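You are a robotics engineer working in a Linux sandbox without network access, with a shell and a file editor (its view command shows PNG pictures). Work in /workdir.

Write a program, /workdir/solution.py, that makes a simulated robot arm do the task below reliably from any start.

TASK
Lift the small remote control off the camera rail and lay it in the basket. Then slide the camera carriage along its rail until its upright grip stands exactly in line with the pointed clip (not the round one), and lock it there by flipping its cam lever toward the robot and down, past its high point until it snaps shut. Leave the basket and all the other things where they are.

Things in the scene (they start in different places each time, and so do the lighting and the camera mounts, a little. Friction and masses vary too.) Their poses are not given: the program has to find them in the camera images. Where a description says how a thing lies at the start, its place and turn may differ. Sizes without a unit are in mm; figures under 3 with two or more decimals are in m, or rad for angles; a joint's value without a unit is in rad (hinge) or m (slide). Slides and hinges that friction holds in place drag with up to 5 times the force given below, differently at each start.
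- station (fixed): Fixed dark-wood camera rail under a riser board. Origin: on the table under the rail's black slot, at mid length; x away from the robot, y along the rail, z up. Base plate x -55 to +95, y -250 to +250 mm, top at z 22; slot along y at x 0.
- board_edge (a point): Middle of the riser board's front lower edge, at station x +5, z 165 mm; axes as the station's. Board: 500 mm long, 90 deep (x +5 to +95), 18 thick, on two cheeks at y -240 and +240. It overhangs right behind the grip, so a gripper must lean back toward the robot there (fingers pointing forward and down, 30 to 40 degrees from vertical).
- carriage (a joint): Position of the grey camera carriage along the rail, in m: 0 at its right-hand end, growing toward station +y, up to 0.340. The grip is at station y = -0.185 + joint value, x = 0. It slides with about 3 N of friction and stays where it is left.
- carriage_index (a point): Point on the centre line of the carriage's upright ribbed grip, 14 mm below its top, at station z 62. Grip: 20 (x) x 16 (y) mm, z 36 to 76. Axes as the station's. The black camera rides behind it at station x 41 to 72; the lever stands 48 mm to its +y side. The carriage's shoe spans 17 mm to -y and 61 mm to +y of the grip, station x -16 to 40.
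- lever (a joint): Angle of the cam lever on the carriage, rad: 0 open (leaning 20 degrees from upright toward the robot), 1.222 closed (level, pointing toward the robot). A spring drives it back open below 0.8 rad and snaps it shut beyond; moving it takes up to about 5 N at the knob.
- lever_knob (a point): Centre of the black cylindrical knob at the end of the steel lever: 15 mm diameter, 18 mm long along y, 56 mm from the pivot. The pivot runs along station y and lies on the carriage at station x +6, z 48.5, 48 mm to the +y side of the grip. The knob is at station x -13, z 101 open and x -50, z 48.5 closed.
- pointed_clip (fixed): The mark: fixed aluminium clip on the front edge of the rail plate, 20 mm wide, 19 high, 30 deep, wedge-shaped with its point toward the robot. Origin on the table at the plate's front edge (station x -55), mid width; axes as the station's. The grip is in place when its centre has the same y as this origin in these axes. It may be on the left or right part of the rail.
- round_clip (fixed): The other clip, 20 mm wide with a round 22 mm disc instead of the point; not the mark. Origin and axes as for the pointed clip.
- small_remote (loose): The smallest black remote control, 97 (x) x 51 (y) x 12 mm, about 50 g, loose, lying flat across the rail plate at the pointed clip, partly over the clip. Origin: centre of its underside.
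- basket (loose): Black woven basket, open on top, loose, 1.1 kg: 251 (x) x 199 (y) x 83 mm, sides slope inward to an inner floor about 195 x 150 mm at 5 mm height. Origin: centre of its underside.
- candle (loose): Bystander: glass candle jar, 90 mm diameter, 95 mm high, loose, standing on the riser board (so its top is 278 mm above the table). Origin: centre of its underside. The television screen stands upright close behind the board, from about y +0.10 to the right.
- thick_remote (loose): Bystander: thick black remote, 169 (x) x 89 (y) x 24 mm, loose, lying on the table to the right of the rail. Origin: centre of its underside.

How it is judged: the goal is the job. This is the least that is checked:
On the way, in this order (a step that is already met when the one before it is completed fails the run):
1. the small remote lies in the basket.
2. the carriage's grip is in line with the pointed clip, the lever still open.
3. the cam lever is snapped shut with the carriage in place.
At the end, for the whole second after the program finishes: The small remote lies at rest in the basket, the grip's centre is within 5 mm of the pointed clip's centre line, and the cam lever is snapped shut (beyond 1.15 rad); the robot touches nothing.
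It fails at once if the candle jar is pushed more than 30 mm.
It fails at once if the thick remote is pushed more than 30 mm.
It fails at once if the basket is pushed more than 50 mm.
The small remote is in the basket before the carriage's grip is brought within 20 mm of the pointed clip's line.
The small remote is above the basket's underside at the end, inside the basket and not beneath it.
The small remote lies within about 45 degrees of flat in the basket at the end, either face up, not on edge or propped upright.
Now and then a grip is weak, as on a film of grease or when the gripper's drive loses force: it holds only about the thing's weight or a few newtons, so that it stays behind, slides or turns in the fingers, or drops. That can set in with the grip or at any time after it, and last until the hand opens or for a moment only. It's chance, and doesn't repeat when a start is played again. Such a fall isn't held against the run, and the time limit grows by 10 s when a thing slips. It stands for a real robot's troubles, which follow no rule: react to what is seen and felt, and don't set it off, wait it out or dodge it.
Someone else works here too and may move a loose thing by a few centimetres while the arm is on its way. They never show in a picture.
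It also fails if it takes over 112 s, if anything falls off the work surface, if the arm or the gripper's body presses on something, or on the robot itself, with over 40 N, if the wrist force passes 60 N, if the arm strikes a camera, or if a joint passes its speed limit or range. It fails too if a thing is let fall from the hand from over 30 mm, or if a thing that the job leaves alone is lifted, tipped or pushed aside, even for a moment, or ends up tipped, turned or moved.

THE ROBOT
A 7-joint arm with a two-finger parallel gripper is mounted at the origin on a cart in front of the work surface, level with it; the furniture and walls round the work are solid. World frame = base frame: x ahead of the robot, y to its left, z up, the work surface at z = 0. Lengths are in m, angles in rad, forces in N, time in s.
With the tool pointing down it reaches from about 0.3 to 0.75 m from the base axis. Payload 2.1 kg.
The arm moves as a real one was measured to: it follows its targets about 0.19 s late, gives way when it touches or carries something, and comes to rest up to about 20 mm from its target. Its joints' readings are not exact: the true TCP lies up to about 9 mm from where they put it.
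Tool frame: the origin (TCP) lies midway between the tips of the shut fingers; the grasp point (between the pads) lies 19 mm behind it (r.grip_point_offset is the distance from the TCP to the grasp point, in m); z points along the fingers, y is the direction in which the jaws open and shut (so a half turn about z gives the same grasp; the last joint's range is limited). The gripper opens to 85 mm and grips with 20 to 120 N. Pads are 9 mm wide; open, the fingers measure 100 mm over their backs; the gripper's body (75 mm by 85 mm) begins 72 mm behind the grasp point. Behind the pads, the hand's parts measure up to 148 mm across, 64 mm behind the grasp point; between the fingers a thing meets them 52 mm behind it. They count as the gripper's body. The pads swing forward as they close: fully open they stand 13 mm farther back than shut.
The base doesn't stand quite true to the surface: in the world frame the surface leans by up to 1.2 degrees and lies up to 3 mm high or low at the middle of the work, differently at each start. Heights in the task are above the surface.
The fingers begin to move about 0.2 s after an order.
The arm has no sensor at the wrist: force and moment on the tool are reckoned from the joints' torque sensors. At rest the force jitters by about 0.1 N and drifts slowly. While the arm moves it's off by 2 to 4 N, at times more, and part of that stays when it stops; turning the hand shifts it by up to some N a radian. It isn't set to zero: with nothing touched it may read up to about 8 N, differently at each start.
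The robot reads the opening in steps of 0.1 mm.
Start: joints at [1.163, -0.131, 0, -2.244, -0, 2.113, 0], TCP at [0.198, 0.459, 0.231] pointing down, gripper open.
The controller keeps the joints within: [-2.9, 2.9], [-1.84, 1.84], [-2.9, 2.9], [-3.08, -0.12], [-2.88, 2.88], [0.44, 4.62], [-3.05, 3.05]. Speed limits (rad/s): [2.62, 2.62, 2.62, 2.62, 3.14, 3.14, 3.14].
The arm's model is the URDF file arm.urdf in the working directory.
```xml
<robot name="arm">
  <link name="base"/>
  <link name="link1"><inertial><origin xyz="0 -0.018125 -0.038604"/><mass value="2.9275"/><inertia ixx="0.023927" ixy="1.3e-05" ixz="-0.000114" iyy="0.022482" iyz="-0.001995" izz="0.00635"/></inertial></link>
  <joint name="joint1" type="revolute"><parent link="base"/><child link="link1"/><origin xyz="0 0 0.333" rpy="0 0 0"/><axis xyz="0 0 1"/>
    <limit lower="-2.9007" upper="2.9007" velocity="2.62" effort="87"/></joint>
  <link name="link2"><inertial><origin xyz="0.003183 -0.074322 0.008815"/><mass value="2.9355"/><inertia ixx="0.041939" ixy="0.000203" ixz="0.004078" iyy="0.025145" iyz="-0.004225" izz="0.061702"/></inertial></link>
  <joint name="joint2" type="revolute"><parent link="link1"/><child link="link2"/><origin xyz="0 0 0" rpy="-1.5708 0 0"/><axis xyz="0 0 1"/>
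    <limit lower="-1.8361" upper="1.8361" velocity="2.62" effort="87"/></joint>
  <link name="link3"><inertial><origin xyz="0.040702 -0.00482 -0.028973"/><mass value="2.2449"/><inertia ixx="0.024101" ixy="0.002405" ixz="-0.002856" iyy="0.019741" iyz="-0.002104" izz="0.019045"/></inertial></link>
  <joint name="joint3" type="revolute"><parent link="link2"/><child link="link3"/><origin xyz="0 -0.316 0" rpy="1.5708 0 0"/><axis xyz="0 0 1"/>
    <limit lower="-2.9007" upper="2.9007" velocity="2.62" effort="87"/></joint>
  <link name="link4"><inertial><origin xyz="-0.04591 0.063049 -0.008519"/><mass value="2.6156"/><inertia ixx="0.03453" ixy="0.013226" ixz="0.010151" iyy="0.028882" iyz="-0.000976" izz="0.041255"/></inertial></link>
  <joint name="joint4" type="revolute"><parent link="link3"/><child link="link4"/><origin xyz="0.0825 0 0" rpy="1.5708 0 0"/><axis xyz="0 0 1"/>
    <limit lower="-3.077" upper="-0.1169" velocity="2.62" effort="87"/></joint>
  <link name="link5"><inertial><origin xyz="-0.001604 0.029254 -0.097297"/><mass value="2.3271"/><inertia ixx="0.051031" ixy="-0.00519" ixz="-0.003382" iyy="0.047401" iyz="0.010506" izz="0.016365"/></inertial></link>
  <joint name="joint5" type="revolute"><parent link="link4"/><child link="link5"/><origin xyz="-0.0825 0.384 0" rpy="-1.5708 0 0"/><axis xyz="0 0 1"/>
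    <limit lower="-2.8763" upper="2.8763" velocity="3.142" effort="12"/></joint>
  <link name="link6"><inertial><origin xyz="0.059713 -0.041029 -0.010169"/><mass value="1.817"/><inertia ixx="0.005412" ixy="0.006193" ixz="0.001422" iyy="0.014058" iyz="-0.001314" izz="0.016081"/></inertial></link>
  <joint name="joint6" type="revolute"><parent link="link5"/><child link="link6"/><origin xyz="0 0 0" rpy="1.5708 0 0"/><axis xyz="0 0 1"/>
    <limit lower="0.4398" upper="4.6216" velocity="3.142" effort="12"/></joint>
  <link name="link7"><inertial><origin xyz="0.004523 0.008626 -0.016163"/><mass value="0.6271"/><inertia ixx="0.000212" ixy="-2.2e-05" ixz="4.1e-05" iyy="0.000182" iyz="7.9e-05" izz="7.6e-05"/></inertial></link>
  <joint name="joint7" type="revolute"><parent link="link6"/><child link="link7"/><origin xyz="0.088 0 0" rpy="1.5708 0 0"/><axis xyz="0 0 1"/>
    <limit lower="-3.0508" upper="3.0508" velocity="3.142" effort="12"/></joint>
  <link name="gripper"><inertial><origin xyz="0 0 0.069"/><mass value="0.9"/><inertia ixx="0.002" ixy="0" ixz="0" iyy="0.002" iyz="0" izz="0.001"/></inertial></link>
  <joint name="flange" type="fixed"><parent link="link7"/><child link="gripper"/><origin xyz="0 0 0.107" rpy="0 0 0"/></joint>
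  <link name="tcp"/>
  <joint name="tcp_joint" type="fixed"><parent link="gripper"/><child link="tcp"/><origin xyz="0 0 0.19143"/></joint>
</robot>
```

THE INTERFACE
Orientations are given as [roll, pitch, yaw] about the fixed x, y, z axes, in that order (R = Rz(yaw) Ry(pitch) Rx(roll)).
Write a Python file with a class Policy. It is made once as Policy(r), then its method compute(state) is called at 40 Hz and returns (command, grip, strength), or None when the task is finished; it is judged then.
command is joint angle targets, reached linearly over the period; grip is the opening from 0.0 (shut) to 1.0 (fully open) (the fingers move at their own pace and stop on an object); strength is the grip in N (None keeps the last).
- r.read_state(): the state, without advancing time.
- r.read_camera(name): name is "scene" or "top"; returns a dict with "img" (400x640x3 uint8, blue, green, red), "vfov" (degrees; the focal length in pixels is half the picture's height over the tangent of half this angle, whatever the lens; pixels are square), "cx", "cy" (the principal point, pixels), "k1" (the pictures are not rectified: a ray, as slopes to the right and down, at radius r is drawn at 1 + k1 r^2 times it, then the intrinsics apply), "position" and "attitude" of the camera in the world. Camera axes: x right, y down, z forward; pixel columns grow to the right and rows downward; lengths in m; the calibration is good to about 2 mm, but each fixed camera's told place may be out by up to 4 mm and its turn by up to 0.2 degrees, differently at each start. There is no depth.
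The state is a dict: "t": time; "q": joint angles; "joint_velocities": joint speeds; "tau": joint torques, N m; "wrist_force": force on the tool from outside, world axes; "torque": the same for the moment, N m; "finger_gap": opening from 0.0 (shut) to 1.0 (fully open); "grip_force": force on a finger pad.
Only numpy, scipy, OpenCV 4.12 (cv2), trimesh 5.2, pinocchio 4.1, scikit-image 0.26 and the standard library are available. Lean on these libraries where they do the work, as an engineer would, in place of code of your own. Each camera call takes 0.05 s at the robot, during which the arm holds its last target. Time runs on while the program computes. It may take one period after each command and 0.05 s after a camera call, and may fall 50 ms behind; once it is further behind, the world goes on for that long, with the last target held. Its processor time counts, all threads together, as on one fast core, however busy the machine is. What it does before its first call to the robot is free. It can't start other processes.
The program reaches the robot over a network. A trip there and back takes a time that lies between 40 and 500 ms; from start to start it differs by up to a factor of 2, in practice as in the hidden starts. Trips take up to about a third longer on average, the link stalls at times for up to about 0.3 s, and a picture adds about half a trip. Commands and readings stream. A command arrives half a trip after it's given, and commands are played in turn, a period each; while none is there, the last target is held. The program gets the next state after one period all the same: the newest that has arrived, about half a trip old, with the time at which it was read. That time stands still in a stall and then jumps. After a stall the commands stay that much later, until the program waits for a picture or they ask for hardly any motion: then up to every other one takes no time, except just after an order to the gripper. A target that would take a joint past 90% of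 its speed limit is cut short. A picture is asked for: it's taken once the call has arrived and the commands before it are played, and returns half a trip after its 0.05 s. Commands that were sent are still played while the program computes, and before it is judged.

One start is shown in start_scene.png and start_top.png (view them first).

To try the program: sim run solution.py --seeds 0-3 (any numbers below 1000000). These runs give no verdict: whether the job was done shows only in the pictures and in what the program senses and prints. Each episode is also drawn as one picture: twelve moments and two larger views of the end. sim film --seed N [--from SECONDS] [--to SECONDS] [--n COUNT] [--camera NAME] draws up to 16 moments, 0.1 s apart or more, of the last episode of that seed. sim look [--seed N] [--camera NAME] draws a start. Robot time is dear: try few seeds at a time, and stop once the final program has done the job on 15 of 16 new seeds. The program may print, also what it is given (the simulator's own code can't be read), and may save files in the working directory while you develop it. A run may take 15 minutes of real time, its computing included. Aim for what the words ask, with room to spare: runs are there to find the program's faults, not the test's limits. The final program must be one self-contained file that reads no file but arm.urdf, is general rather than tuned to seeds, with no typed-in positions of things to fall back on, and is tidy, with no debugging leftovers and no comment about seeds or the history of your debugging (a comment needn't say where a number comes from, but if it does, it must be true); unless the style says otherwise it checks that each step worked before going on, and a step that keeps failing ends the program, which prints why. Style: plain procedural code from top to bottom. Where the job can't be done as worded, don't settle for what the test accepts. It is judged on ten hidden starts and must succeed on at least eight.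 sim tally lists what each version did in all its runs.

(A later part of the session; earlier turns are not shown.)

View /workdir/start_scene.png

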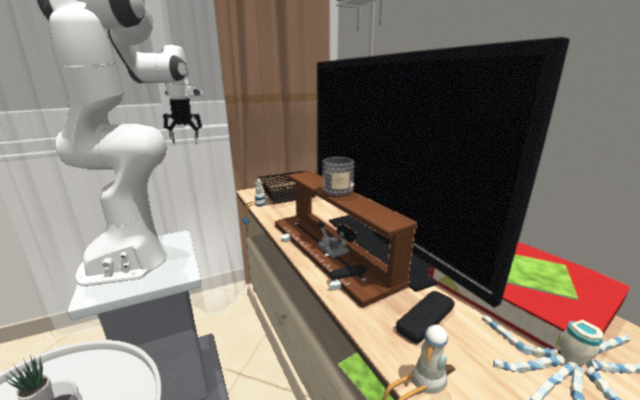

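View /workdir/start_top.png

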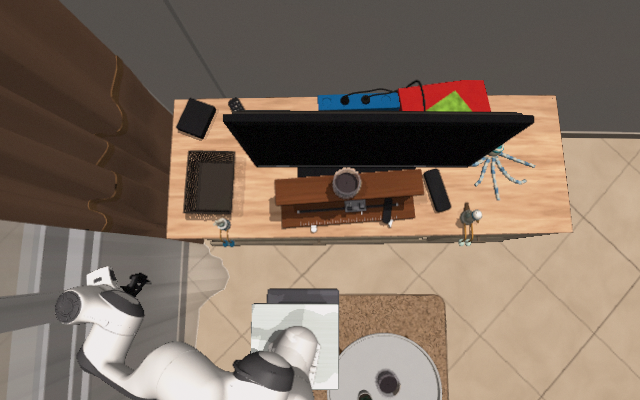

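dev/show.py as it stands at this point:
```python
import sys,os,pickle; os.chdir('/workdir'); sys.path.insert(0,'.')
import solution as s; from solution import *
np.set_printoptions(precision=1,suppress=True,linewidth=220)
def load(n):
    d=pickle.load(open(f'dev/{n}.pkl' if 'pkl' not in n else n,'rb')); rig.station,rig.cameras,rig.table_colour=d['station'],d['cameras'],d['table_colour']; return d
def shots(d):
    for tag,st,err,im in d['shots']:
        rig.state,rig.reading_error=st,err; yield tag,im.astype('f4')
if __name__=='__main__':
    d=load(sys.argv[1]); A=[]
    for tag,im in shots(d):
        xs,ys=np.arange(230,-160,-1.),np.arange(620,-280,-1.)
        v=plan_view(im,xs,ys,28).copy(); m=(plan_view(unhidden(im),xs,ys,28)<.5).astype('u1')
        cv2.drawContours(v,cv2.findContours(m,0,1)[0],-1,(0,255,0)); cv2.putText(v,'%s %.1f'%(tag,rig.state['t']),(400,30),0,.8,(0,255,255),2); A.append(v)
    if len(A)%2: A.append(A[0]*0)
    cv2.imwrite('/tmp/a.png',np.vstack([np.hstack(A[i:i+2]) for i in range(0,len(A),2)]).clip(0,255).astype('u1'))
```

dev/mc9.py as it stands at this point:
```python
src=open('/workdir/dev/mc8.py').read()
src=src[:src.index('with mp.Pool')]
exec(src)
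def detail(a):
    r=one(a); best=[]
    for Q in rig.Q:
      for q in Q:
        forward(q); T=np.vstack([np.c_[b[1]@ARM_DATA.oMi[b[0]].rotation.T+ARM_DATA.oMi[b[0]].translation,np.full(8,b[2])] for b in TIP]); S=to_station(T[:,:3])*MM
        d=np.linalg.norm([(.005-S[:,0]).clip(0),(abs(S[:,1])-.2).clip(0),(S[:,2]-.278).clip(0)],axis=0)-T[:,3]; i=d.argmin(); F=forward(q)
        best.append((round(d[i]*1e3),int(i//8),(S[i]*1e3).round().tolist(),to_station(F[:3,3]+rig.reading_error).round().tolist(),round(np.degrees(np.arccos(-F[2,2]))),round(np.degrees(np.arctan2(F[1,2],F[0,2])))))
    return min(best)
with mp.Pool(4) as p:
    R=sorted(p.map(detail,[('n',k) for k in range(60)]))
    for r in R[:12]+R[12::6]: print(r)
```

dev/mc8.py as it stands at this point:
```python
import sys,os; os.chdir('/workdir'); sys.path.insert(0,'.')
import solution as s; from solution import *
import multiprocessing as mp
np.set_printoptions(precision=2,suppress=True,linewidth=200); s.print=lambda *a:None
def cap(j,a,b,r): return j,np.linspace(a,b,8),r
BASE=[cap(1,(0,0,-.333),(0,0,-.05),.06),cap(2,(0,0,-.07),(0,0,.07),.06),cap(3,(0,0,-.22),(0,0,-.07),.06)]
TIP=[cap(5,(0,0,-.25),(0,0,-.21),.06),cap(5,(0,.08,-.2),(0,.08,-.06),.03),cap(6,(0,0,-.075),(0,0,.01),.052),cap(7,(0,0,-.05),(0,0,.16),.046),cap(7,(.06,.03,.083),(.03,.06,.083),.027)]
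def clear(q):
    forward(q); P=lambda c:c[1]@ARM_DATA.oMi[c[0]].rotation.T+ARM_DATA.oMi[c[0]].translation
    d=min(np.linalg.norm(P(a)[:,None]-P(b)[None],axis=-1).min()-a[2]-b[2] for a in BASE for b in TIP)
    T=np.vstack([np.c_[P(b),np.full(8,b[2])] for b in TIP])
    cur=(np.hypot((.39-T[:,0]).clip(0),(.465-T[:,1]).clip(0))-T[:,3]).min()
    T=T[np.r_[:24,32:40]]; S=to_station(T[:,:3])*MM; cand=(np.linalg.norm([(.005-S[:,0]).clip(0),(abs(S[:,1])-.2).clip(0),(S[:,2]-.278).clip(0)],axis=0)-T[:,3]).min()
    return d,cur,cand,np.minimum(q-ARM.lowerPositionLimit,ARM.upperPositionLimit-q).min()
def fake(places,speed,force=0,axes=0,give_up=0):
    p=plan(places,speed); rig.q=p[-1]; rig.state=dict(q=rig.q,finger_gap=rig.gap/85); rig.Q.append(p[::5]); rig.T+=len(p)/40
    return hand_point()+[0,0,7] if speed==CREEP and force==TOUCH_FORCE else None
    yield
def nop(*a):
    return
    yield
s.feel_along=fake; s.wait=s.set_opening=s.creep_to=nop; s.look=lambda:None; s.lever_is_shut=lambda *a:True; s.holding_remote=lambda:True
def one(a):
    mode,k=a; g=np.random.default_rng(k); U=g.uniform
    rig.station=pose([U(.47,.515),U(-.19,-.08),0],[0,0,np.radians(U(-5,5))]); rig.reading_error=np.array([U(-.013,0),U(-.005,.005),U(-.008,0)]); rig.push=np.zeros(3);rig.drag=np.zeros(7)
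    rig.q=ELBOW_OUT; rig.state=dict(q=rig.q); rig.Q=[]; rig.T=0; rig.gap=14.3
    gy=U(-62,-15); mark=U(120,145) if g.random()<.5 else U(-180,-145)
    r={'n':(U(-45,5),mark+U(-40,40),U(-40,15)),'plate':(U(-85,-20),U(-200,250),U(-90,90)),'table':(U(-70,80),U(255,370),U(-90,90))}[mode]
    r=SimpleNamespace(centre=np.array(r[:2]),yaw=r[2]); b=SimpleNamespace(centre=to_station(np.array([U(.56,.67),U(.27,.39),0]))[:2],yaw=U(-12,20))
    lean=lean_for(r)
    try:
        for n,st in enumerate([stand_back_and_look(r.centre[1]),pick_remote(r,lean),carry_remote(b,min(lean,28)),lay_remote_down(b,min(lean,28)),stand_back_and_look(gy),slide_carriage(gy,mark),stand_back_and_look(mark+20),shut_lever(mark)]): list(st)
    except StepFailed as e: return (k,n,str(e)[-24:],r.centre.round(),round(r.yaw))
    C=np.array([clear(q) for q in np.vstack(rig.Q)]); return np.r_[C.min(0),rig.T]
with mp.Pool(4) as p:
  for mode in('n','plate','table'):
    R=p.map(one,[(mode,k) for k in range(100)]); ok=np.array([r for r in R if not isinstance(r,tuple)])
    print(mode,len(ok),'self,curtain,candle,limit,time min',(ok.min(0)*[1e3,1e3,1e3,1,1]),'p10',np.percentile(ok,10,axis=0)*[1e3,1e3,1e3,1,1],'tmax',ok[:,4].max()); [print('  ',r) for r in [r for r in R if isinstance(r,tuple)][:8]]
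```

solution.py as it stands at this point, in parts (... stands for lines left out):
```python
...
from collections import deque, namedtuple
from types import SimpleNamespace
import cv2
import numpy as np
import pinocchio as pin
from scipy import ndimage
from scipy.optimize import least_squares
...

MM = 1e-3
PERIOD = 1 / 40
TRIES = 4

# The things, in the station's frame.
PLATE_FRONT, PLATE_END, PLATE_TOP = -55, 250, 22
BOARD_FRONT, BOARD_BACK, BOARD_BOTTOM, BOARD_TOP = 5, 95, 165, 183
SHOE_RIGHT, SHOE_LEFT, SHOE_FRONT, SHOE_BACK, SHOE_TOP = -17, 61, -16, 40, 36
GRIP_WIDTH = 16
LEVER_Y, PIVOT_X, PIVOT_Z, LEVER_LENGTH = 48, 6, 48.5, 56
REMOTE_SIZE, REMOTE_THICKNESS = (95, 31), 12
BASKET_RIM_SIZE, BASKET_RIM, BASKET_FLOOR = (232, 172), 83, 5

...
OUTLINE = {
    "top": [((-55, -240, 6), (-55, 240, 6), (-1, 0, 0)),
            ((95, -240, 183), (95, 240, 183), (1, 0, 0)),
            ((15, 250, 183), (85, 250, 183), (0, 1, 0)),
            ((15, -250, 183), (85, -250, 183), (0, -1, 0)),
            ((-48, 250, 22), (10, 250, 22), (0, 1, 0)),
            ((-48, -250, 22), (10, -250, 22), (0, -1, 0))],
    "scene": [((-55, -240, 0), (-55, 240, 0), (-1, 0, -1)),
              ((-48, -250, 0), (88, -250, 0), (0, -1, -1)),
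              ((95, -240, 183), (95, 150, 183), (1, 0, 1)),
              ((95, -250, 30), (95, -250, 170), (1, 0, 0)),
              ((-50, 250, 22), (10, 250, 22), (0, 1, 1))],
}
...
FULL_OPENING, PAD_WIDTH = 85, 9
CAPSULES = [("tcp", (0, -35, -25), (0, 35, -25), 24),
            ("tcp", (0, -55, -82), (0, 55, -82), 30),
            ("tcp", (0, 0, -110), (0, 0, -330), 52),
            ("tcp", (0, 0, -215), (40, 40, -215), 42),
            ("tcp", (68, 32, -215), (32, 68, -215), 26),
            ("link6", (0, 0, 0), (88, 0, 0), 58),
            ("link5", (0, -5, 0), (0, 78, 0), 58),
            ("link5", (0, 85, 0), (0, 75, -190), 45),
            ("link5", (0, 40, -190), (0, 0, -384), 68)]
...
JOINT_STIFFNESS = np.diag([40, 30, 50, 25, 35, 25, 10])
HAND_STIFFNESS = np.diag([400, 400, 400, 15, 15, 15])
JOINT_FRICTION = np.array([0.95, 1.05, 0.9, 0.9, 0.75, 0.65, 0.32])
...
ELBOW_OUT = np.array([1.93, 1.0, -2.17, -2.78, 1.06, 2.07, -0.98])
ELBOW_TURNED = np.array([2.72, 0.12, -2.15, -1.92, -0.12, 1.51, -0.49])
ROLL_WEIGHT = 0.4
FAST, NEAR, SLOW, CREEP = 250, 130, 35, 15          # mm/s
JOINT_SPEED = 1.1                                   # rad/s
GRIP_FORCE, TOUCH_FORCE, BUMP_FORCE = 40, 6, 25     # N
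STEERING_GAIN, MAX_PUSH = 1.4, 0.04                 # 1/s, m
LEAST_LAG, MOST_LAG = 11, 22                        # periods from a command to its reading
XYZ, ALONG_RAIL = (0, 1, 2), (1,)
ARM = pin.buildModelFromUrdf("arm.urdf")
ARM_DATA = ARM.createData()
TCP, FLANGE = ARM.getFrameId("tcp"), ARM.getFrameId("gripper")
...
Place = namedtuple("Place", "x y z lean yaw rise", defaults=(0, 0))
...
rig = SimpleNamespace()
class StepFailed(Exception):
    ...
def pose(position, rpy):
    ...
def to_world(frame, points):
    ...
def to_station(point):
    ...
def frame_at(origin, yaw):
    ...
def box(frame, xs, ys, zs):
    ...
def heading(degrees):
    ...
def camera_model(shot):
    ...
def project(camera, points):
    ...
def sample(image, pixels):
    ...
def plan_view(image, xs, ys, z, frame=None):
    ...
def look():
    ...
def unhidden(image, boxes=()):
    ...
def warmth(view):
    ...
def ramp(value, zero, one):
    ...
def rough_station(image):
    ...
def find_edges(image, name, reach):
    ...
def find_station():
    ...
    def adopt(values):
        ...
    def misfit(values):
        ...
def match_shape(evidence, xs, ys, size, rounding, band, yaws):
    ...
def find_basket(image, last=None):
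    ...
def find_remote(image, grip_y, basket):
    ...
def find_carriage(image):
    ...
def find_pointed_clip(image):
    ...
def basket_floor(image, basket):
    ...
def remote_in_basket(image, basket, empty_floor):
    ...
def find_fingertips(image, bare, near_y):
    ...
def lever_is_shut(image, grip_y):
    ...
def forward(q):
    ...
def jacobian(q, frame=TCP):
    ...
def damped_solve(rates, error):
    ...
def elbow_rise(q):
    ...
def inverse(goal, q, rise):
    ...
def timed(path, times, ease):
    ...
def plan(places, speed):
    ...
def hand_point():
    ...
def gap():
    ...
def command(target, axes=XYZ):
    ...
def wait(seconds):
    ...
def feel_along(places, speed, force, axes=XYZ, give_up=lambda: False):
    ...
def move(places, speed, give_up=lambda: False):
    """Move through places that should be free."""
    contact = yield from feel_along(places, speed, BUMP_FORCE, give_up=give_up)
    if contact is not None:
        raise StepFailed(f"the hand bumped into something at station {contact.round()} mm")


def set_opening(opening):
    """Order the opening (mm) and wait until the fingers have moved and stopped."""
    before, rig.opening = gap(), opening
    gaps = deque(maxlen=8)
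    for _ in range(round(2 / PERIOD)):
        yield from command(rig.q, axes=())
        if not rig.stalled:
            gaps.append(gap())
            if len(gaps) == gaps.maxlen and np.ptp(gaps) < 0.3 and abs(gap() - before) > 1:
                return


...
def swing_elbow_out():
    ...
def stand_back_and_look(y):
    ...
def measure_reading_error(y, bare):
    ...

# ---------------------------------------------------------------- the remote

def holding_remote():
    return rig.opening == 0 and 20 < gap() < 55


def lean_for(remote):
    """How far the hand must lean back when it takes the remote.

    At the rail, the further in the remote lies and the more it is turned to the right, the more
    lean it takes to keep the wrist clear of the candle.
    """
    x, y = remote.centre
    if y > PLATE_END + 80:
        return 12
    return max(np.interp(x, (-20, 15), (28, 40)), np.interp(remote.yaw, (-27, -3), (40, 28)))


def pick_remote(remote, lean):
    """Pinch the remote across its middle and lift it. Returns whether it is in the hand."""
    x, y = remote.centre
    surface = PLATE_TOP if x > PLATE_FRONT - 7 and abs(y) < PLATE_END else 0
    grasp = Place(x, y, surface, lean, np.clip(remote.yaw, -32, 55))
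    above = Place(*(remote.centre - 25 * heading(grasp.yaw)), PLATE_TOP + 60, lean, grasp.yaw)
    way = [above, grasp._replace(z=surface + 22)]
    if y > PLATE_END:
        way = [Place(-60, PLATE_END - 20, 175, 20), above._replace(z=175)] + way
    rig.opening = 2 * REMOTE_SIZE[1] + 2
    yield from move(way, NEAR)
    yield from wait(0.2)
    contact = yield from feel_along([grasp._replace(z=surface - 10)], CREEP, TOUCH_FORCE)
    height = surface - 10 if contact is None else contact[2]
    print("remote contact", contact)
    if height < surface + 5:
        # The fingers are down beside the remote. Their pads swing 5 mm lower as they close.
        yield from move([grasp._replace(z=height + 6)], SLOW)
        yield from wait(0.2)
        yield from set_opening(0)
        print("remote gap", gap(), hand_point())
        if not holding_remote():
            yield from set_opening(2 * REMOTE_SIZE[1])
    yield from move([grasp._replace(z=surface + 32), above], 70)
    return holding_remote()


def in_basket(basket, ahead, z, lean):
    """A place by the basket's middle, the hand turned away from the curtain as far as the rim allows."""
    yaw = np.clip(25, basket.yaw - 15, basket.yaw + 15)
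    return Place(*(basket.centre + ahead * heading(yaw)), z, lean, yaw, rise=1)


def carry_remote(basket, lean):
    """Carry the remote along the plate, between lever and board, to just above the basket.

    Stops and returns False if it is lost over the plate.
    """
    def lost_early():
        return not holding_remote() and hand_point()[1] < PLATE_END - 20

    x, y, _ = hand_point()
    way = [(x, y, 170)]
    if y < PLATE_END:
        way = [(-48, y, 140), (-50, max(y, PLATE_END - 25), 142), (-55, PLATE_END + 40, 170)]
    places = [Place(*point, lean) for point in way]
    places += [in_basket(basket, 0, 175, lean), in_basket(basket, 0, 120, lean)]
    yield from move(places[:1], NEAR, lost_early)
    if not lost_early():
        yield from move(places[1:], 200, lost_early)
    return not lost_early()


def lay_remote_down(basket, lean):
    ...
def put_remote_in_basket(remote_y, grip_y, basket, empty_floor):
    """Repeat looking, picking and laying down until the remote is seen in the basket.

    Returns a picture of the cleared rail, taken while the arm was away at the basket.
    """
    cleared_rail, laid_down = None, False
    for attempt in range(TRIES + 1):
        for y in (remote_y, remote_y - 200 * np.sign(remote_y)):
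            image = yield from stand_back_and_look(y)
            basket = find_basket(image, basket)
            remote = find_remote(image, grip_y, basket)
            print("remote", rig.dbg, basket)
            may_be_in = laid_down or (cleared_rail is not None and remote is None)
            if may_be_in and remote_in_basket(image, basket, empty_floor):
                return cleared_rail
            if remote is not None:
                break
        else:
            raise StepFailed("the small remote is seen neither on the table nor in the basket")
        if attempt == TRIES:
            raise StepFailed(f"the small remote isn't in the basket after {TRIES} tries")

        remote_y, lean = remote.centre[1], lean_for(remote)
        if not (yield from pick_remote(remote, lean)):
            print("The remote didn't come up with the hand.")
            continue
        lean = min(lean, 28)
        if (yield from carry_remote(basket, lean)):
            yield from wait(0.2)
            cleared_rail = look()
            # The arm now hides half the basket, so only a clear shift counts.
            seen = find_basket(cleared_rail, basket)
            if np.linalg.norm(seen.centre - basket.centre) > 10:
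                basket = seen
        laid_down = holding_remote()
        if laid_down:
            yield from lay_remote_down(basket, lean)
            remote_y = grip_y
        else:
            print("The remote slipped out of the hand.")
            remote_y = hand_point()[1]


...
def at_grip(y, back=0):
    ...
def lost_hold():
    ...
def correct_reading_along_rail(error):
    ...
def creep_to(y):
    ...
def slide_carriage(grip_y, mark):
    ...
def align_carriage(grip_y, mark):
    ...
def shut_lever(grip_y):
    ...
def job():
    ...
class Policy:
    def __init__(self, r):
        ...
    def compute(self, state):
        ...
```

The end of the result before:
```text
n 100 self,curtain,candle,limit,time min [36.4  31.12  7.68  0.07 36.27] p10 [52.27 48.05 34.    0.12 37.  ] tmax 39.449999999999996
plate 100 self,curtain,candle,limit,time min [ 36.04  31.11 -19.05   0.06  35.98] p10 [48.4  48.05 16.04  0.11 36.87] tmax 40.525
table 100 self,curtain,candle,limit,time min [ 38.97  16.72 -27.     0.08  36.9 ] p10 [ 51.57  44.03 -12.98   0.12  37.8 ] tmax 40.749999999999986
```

```bash
cd /workdir; sed -i "s/for b in TIP\]); S=/for b in TIP[:3]+TIP[4:]]); S=/; s/\[('n',k) for k in range(60)\]/[(m,k) for m in ('n','plate','table') for k in range(60)]/; s/R\[:12\]+R\[12::6\]/R[:26]/" dev/mc9.py; OMP_NUM_THREADS=1 python3 dev/mc9.py
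```

```text
(-27, 3, [5.0, 196.0, 221.0], [41.0, 321.0, 36.0], 40, 40)
(-27, 3, [5.0, 197.0, 184.0], [73.0, 288.0, -10.0], 40, 30)
(-27, 3, [20.0, 132.0, 277.0], [52.0, 254.0, 85.0], 40, 46)
(-27, 3, [41.0, 186.0, 277.0], [63.0, 301.0, 84.0], 40, 54)
(-25, 3, [3.0, 198.0, 191.0], [-2.0, 309.0, -10.0], 34, 52)
(-24, 3, [2.0, 202.0, 227.0], [2.0, 319.0, 33.0], 36, 51)
(-19, 3, [-3.0, -203.0, 249.0], [-21.0, -106.0, 45.0], 28, 57)
(-19, 3, [-2.0, 204.0, 183.0], [11.0, 324.0, -10.0], 39, 49)
(-17, 3, [-5.0, 199.0, 189.0], [48.0, 291.0, -10.0], 40, 38)
(-14, 3, [-8.0, 99.0, 262.0], [-27.0, 199.0, 54.0], 28, 53)
(-9, 3, [-13.0, 180.0, 229.0], [-23.0, 279.0, 24.0], 28, 54)
(5, 3, [-26.0, -209.0, 220.0], [-36.0, -120.0, 12.0], 28, 52)
(6, 3, [-28.0, 198.0, 199.0], [-5.0, 291.0, -10.0], 33, 38)
(6, 3, [-24.0, 216.0, 242.0], [-34.0, 314.0, 34.0], 28, 51)
(7, 3, [-29.0, -58.0, 218.0], [-38.0, 38.0, 12.0], 28, 58)
(7, 3, [-23.0, -220.0, 269.0], [-32.0, -168.0, 45.0], 28, 58)
(8, 2, [-55.0, 17.0, 287.0], [2.0, -136.0, 15.0], 40, -37)
(8, 3, [-30.0, 43.0, 223.0], [-48.0, 139.0, 12.0], 28, 58)
(16, 3, [-27.0, -229.0, 237.0], [-28.0, -171.0, 12.0], 28, 60)
(17, 2, [-27.0, -228.0, 333.0], [-24.0, -186.0, 12.0], 28, 55)
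(17, 3, [-39.0, 57.0, 221.0], [-57.0, 155.0, 12.0], 28, 60)
(19, 3, [-41.0, 147.0, 221.0], [-57.0, 238.0, 12.0], 28, 55)
(20, 3, [-42.0, 167.0, 232.0], [-24.0, 217.0, 12.0], 28, 38)
(21, 3, [-39.0, 219.0, 234.0], [-12.0, 317.0, 33.0], 31, 29)
(22, 2, [-63.0, -23.0, 307.0], [3.0, -139.0, 12.0], 37, -18)
(22, 3, [-44.0, 144.0, 238.0], [-21.0, 188.0, 12.0], 28, 24)
```

```bash
cd /workdir; python3 - <<'E'
s=open('solution.py').read()
s=s.replace("np.clip(remote.yaw, -32, 55)","np.clip(remote.yaw, -32, 35)")
s=s.replace("    rig.opening = 2 * REMOTE_SIZE[1] + 2\n","    opening = np.interp(abs(remote.yaw - grasp.yaw), (10, 50), (64, FULL_OPENING))\n    rig.opening = opening\n")
s=s.replace("set_opening(2 * REMOTE_SIZE[1])","set_opening(opening)")
open('solution.py','w').write(s)
E
(cat solution.py dev/tail.py dev/drop.py; echo 'DROP_Y=lambda y: 290 if -.13<y<-.11 else (-140 if y>-.1 else -10)') > dev/dbgdrop.py; time sim run dev/dbgdrop.py --seeds 1,3,7
```

```text
seed 1: ran (28.6 s, 0.47 s of it while the program computed)
  peaks (forces smoothed over 0.04 s; joint_speed as a share of its limit): {'wrist_N': 16.89, 'joint_speed': 0.42}
  printed:
    9.0 reading error [-8.8  2.6 -6.8] [-18.2  84.9  32.4]
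    12.2 remote namespace(score=(0.75567824), yaw=-30, centre=array([ -20., -180.])) namespace(score=(0.935318), yaw=12, centre=array([142., 386.]))
    17.2 remote contact [ -20.43 -180.27   20.67]
    18.9 remote gap 27.18 [ -20.54 -178.53   26.76]
    22.2 TEST DROP [ -45.65 -138.79  139.02]
    23.1 The remote slipped out of the hand.
    24.7 remote namespace(score=(0.31687963), yaw=87, centre=array([-90., 362.])) namespace(score=(0.93535894), yaw=12, centre=array([142., 386.]))
    26.8 remote namespace(score=(0.32151395), yaw=87, centre=array([-90., 362.])) namespace(score=(0.93512964), yaw=12, centre=array([142., 386.]))
    26.8 Stopped: the small remote is seen neither on the table nor in the basket.
    run_488_84
seed 3: ran (38.45 s, 0.61 s of it while the program computed)
  peaks (forces smoothed over 0.04 s; joint_speed as a share of its limit): {'wrist_N': 18.0, 'joint_speed': 0.42}
  printed:
    8.9 reading error [-6.9  0.4 -5.2] [-18.1  72.7  30.5]
    12.0 remote namespace(score=(0.79709893), yaw=-24, centre=array([ -20., -172.])) namespace(score=(0.744391), yaw=15, centre=array([154., 442.]))
    17.1 remote contact [ -19.85 -172.33   20.07]
    18.8 remote gap 27.18 [ -20.8  -170.76   26.72]
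    20.2 The remote didn't come up with the hand.
    21.7 remote namespace(score=(0.78339404), yaw=-24, centre=array([ -18., -168.])) namespace(score=(0.74327904), yaw=15, centre=array([154., 442.]))
    26.7 remote contact [ -19.34 -167.81   20.03]
    28.3 remote gap 27.29 [ -18.33 -166.76   25.96]
    32.2 TEST DROP [-44.18  -6.11 141.75]
    33.1 The remote slipped out of the hand.
    34.6 remote namespace(score=(0.28039846), yaw=-90, centre=array([-4., -8.])) namespace(score=(0.7484777), yaw=15, centre=array([154., 442.]))
    36.7 remote namespace(score=(0.28037506), yaw=-90, centre=array([-4., -8.])) namespace(score=(0.74256915), yaw=15, centre=array([154., 442.]))
    36.7 Stopped: the small remote is seen neither on the table nor in the basket.
    run_488_147
seed 7: ran (48.45 s, 0.51 s of it while the program computed)
  peaks (forces smoothed over 0.04 s; joint_speed as a share of its limit): {'wrist_N': 23.98, 'joint_speed': 0.43}
  printed:
    9.0 reading error [-9.4  0.  -6. ] [-18.1  63.8  31.8]
    12.0 remote namespace(score=(0.79613674), yaw=-3, centre=array([ -26., -166.])) namespace(score=(0.7903549), yaw=-3, centre=array([ 86., 442.]))
    17.3 remote contact [ -27.25 -165.93   19.52]
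    19.0 remote gap 27.18 [ -26.36 -164.75   25.86]
    24.4 TEST DROP [-45.24 290.53 163.79]
    26.6 The remote slipped out of the hand.
    30.4 remote namespace(score=(0.8537588), yaw=-63, centre=array([-16., 300.])) namespace(score=(0.7954242), yaw=-3, centre=array([ 86., 442.]))
    35.7 remote contact [ -5.56 298.83  32.35]
    37.1 The remote didn't come up with the hand.
    40.2 remote namespace(score=(0.8557086), yaw=-63, centre=array([-16., 300.])) namespace(score=(0.79004174), yaw=-6, centre=array([ 83., 445.]))
    45.6 remote contact [ -1.81 299.82  31.59]
    46.9 Stopped: the hand bumped into something at station [-26. 305.  35.] mm.
    run_490_124
seed 1 drawn, picture: /workdir/pics/film_30_1.png
seed 3 drawn, picture: /workdir/pics/film_30_3.png
seed 7 drawn, picture: /workdir/pics/film_30_7.png
3 run

real	5m16.896s
user	0m0.127s
sys	0m0.023s
```

```bash
cd /workdir; sim film --seed 3 --from 31.8 --to 33.4 --n 12; python3 dev/show.py run_490_124
```

View /workdir/pics/film_30_1.png

View /tmp/a.png

```text
picture: /workdir/pics/part_0_3.png
```

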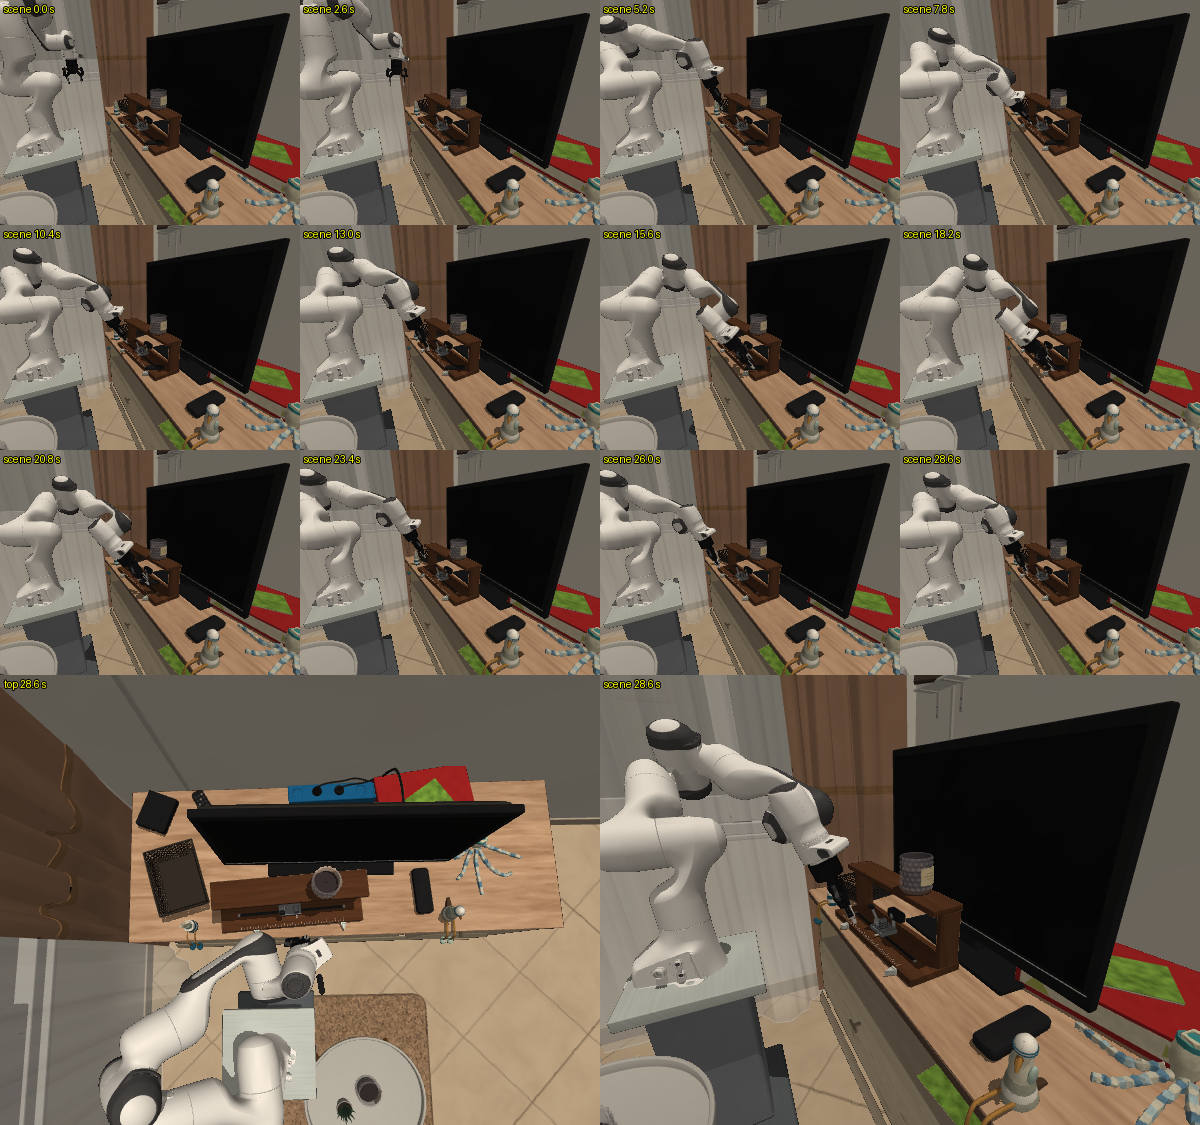

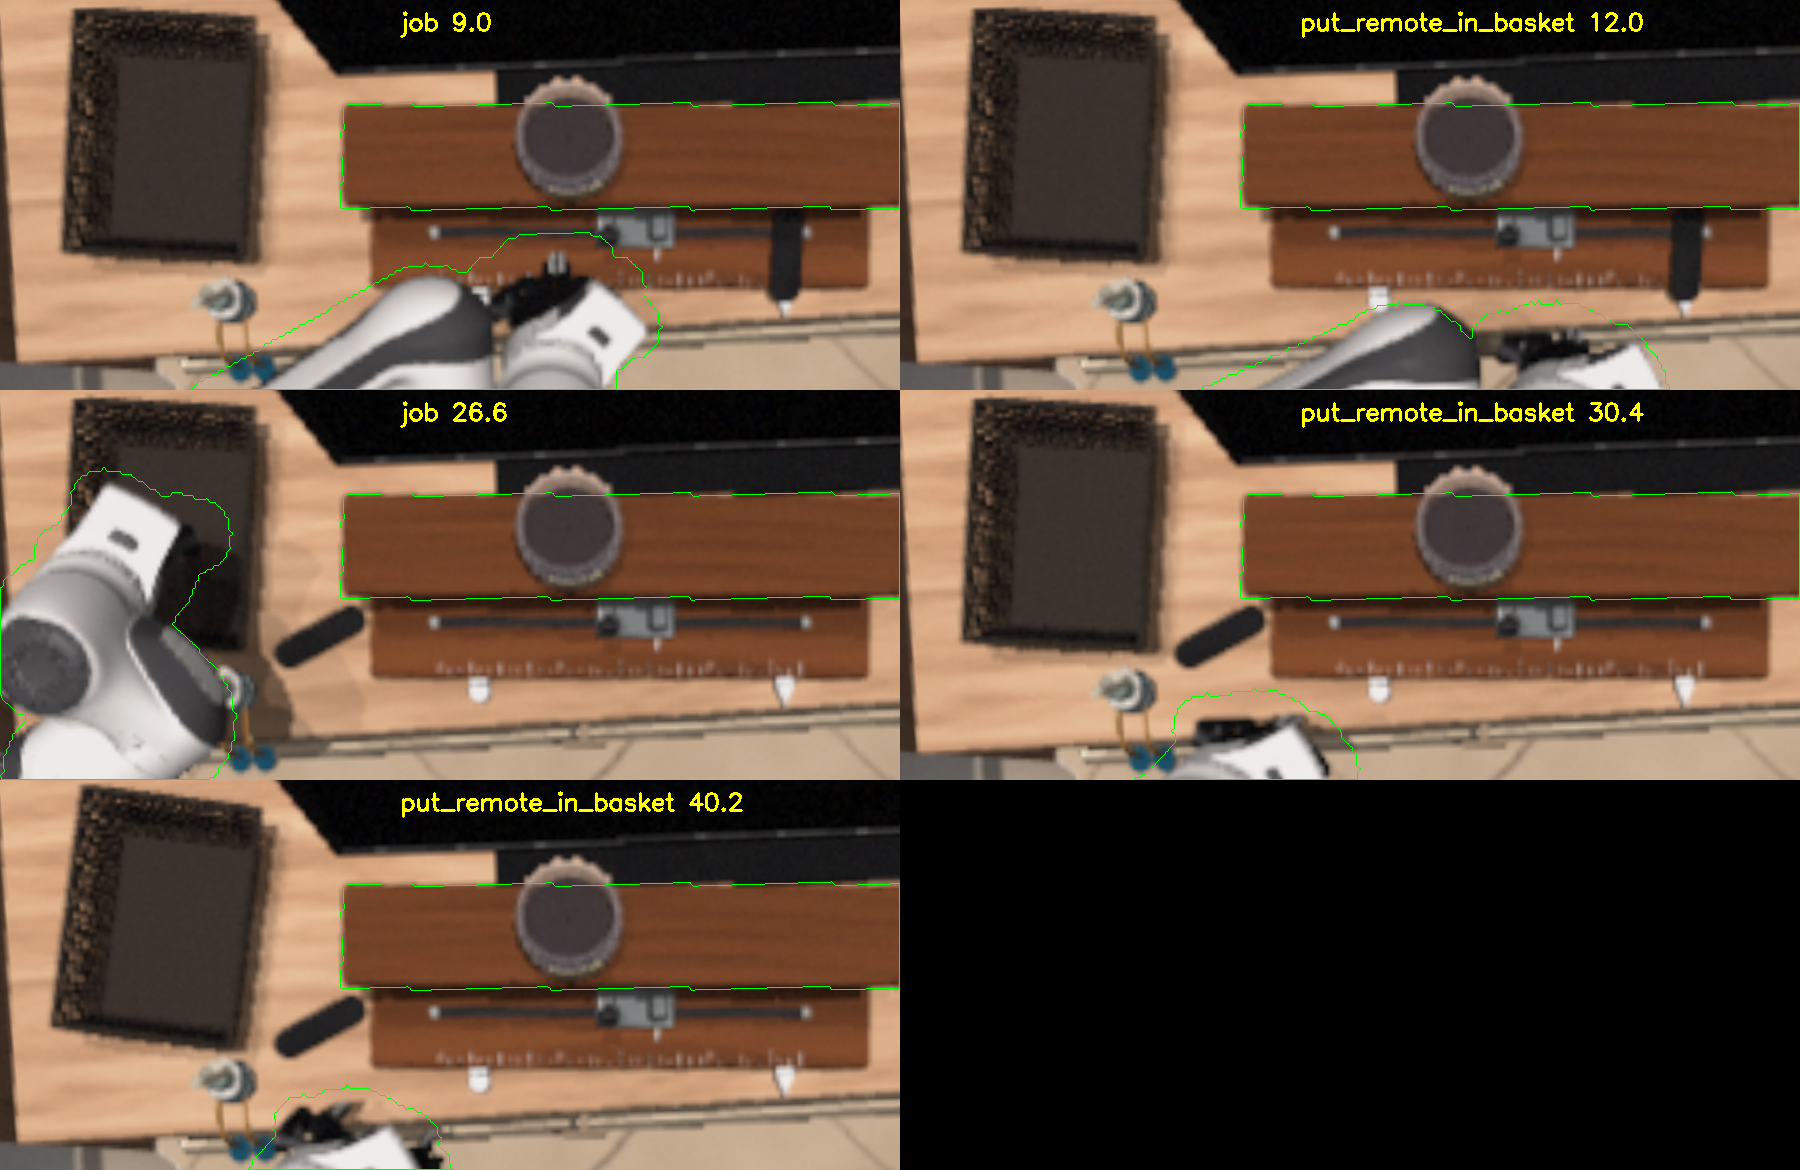

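```bash
cd /workdir; python3 - <<'E'
s=open('solution.py').read()
def rep(a,b,n=1):
    global s
    assert s.count(a)>=1,a
    s=s.replace(a,b)
a=s.index('def lean_for'); b=s.index('    way = [above, grasp')
s=s[:a]+'''def grasp_for(remote):
    """The place on the surface at which the fingers straddle the remote's middle.

    At the rail, the further in the remote lies and the more it is turned to the right, the more
    the hand must lean to keep the wrist clear of the candle. Between rail and basket there is
    little room, and it stands as upright as the board's end allows.
    """
    x, y = remote.centre
    if y > PLATE_END + 15:
        lean = np.interp(x, (-20, 50), (12, 30)) if y < PLATE_END + 60 else 12
        return Place(x, y, 0, lean, np.clip(remote.yaw, -60, 50))
    lean = max(np.interp(x, (-20, 15), (28, 40)), np.interp(remote.yaw, (-27, -3), (40, 28)))
    return Place(x, y, PLATE_TOP if x > PLATE_FRONT - 7 else 0, lean, np.clip(remote.yaw, -32, 35))


def pick_remote(remote, grasp):
    """Pinch the remote and lift it. Returns whether it is in the hand."""
    surface = grasp.z
    above = Place(*(remote.centre - 25 * heading(grasp.yaw)), PLATE_TOP + 60, grasp.lean, grasp.yaw)
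'''+s[b:]
rep("    if y > PLATE_END:\n        way = [Place(-60, PLATE_END - 20, 175, 20), above._replace(z=175)] + way","    if grasp.y > PLATE_END:\n        way = [Place(-60, PLATE_END - 20, 175, 20), above._replace(z=150), grasp._replace(z=100), way[-1]]")
rep("[grasp._replace(z=surface + 32), above], 70)","[grasp._replace(z=PLATE_TOP + 45)], 70)")
a=s.index('def in_basket'); b=s.index('    yield from move(places[:1]')
s=s[:a]+'''def in_basket(basket, ahead, z, lean):
    """A place by the basket's middle, the hand turned from the curtain as far as the rim allows."""
    yaw = np.clip(25, basket.yaw - 15, basket.yaw + 15)
    return Place(*(basket.centre + ahead * heading(yaw)), z, min(lean, 28), yaw, rise=1)


def carry_remote(basket, grasp):
    """Carry the remote level over the plate, between lever and board, to just above the basket.

    Stops and returns False if it is lost over the plate.
    """
    def lost_early():
        return not holding_remote() and hand_point()[1] < PLATE_END - 20

    lean = grasp.lean
    places = [grasp._replace(z=140)]
    if grasp.y < PLATE_END:
        places = [Place(-25, grasp.y, 136, lean), Place(-28, PLATE_END + 40, 142, lean)]
    places += [in_basket(basket, 0, 175, lean), in_basket(basket, 0, 120, lean)]
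'''+s[b:]
rep('''        remote_y, lean = remote.centre[1], lean_for(remote)
        if not (yield from pick_remote(remote, lean)):''','''        grasp = grasp_for(remote)
        remote_y, laid_down = grasp.y, False
        if not (yield from pick_remote(remote, grasp)):''')
rep("        lean = min(lean, 28)\n","")
rep("carry_remote(basket, lean))","carry_remote(basket, grasp))")
rep("yield from lay_remote_down(basket, lean)","yield from lay_remote_down(basket, grasp.lean)")
open('solution.py','w').write(s)
E
sed -i 's/lean=lean_for(r)/G=grasp_for(r)/; s/pick_remote(r,lean),carry_remote(b,min(lean,28)),lay_remote_down(b,min(lean,28))/pick_remote(r,G),carry_remote(b,G),lay_remote_down(b,G.lean)/' dev/mc8.py; OMP_NUM_THREADS=1 python3 dev/mc8.py; OMP_NUM_THREADS=1 python3 dev/mc9.py | head -16
```

```text
n 100 self,curtain,candle,limit,time min [36.4  31.2   7.68  0.07 35.92] p10 [52.27 48.06 34.    0.12 36.82] tmax 39.099999999999994
plate 100 self,curtain,candle,limit,time min [36.04 31.16  8.95  0.06 35.7 ] p10 [49.98 48.06 31.14  0.11 36.52] tmax 39.74999999999999
table 100 self,curtain,candle,limit,time min [ 38.97   7.32 -27.     0.08  36.2 ] p10 [51.57 30.18 11.    0.12 36.85] tmax 38.87499999999999
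(-27, 3, [23.0, 199.0, 195.0], [48.0, 291.0, -10.0], 29, 38)
(-27, 3, [63.0, 194.0, 276.0], [70.0, 272.0, 59.0], 30, 47)
(-26, 3, [33.0, 201.0, 196.0], [73.0, 288.0, -10.0], 30, 30)
(-17, 3, [-1.0, 208.0, 207.0], [6.0, 281.0, -10.0], 19, 29)
(-7, 3, [21.0, 220.0, 211.0], [-5.0, 291.0, -10.0], 16, 38)
(-3, 3, [-14.0, 215.0, 211.0], [-7.0, 284.0, -10.0], 15, 15)
(-1, 3, [26.0, 226.0, 208.0], [-22.0, 279.0, -10.0], 12, 54)
(3, 3, [-19.0, 218.0, 212.0], [-19.0, 275.0, -10.0], 12, 6)
(8, 2, [-55.0, 17.0, 287.0], [2.0, -136.0, 15.0], 40, -37)
(9, 3, [-31.0, -160.0, 231.0], [-20.0, -106.0, 12.0], 28, 37)
(10, 3, [-14.0, 232.0, 211.0], [-41.0, 288.0, -10.0], 12, 33)
(14, 3, [-36.0, 143.0, 234.0], [-26.0, 200.0, 12.0], 28, 33)
(15, 3, [-26.0, 229.0, 253.0], [-28.0, 278.0, 30.0], 12, 1)
(16, 3, [-6.0, 242.0, 198.0], [79.0, 279.0, -10.0], 30, -19)
(20, 3, [33.0, 247.0, 211.0], [-2.0, 309.0, -10.0], 17, 47)
(22, 2, [-63.0, -23.0, 307.0], [3.0, -139.0, 12.0], 37, -18)
```

```bash
cd /workdir; python3 - <<'E'
s=open('solution.py').read()
s=s.replace("if y > PLATE_END + 15:","if y > PAST_PLATE:").replace("if grasp.y > PLATE_END:","if grasp.y > PAST_PLATE:").replace("if grasp.y < PLATE_END:","if grasp.y <= PAST_PLATE:")
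s=s.replace("BOARD_FRONT, BOARD_BACK, BOARD_BOTTOM","PAST_PLATE = PLATE_END + 15\nBOARD_FRONT, BOARD_BACK, BOARD_BOTTOM",1)
open('solution.py','w').write(s)
E
(cat solution.py dev/tail.py dev/drop.py; echo 'DROP_Y=lambda y: 270 if -.13<y<-.11 else (-160 if y>-.1 else -10)') > dev/dbgdrop.py; time sim run dev/dbgdrop.py --seeds 1,3,7
```

```text
seed 1: ran (77.58 s, 0.48 s of it while the program computed)
  peaks (forces smoothed over 0.04 s; joint_speed as a share of its limit): {'wrist_N': 18.81, 'joint_speed': 0.44}
  printed:
    9.0 reading error [-8.8  2.5 -6.8] [-18.2  84.9  32.5]
    12.2 remote namespace(score=(0.75072014), yaw=-30, centre=array([ -20., -180.])) namespace(score=(0.9350458), yaw=12, centre=array([142., 386.]))
    17.2 remote contact [ -20.47 -180.25   20.67]
    18.9 remote gap 27.18 [ -20.54 -178.52   26.74]
    21.8 TEST DROP [ -22.82 -159.9   134.42]
    22.7 The remote slipped out of the hand.
    24.5 remote namespace(score=(0.67837065), yaw=9, centre=array([-18., -52.])) namespace(score=(0.93318045), yaw=12, centre=array([142., 386.]))
    30.0 remote contact [-19.38 -52.22  19.03]
    31.7 remote gap 27.73 [-21.21 -50.76  25.55]
    45.7 basket contact [163.22 395.74   6.17] namespace(score=(0.93318045), yaw=12, centre=array([142., 386.])) 27.73
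    52.1 remote namespace(score=(0.31725278), yaw=87, centre=array([-90., 362.])) namespace(score=(0.93485653), yaw=12, centre=array([142., 386.]))
    52.1 in basket namespace(score=(0.21729049), yaw=10, centre=array([120.,  74.]))
    52.1 clips [((0.9168869), (128.49235764318954)), ((0.5904911), (-178.54389710198265))]
    57.0 grip None 14.36 [  3.13 -16.36  56.46]
    61.0 before creep 1.95 [ 1.290e+00 -1.746e+01  1.000e-02]
    62.1 slid None 14.36 [   1.73 -177.69   56.82] [0. 0. 0.]
    66.6 carriage -177.14 -178.54 -177.69 79.17
    72.9 lever None [ -37.25 -128.36   58.83]
    75.8 Done: the remote is in the basket and the carriage is locked 1.0 mm from the mark.
    run_488_84
seed 3: ran (76.14 s, 0.61 s of it while the program computed)
  peaks (forces smoothed over 0.04 s; joint_speed as a share of its limit): {'wrist_N': 18.4, 'joint_speed': 0.44}
  printed:
    9.0 reading error [-6.9  0.3 -5.1] [-18.1  72.7  30.4]
    12.1 remote namespace(score=(0.79732054), yaw=-24, centre=array([ -20., -172.])) namespace(score=(0.7459793), yaw=15, centre=array([154., 442.]))
    17.2 remote contact [ -19.85 -172.32   20.08]
    18.8 remote gap 27.18 [ -20.84 -170.72   26.66]
    22.5 TEST DROP [-21.74  -8.75 139.19]
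    23.4 The remote slipped out of the hand.
    25.1 remote namespace(score=(0.88273466), yaw=0, centre=array([-36.,  86.])) namespace(score=(0.7478393), yaw=15, centre=array([154., 442.]))
    30.1 remote contact [-37.49  85.43  18.88]
    31.8 remote gap 27.18 [-36.8   86.67  25.34]
    44.6 basket contact [174.12 451.05   9.3 ] namespace(score=(0.7478393), yaw=15, centre=array([154., 442.])) 27.18
    51.0 remote namespace(score=(0.28001952), yaw=-90, centre=array([-4., -8.])) namespace(score=(0.7436974), yaw=15, centre=array([154., 442.]))
    51.0 in basket namespace(score=(0.21817766), yaw=10, centre=array([114.,  72.]))
    51.0 clips [((0.93598294), (128.26060458692592)), ((0.51887155), (-176.59596310656104))]
    55.8 grip None 14.25 [  2.73 -29.53  56.64]
    59.7 before creep 1.98 [  0.26 -17.35  -0.04]
    60.9 slid None 14.25 [   1.35 -175.59   56.73] [0. 0. 0.]
    65.2 carriage -174.77 -176.6 -175.59 79.15
    71.5 lever None [ -36.49 -126.04   59.49]
    74.4 Done: the remote is in the basket and the carriage is locked 1.4 mm from the mark.
    run_488_147
seed 7: ran (60.99 s, 0.93 s of it while the program computed)
  peaks (forces smoothed over 0.04 s; joint_speed as a share of its limit): {'wrist_N': 19.74, 'joint_speed': 0.42}
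  printed:
    9.0 reading error [-9.4  0.  -6. ] [-18.1  63.8  31.8]
    12.1 remote namespace(score=(0.7992846), yaw=-3, centre=array([ -26., -166.])) namespace(score=(0.790018), yaw=-3, centre=array([ 86., 442.]))
    17.4 remote contact [ -26.89 -166.     19.52]
    19.1 remote gap 27.18 [ -26.43 -164.79   25.85]
    24.2 TEST DROP [-26.32 273.65 140.49]
    26.4 The remote slipped out of the hand.
    30.1 remote namespace(score=(0.78851676), yaw=-39, centre=array([ 38., 316.])) namespace(score=(0.7925426), yaw=-3, centre=array([ 86., 442.]))
    35.9 remote contact [ 45.81 312.5   20.32]
    37.0 The remote didn't come up with the hand.
    39.9 remote namespace(score=(0.8159421), yaw=-39, centre=array([ 38., 316.])) namespace(score=(0.7879461), yaw=-6, centre=array([ 83., 448.]))
    45.4 remote contact [ 41.7  317.09  20.24]
    46.5 The remote didn't come up with the hand.
    49.5 remote namespace(score=(0.82089424), yaw=-39, centre=array([ 38., 316.])) namespace(score=(0.788783), yaw=-6, centre=array([ 83., 451.]))
    55.0 remote contact [ 41.49 317.1   19.89]
    56.1 The remote didn't come up with the hand.
    59.1 remote namespace(score=(0.7999562), yaw=-39, centre=array([ 38., 316.])) namespace(score=(0.78926754), yaw=-3, centre=array([ 86., 448.]))
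    59.1 Stopped: the small remote isn't in the basket after 4 tries.
    run_490_124
seed 1 drawn, picture: /workdir/pics/film_33_1.png
seed 3 drawn, picture: /workdir/pics/film_33_3.png
seed 7 drawn, picture: /workdir/pics/film_33_7.png
3 run

real	7m59.298s
user	0m0.107s
sys	0m0.049s
```

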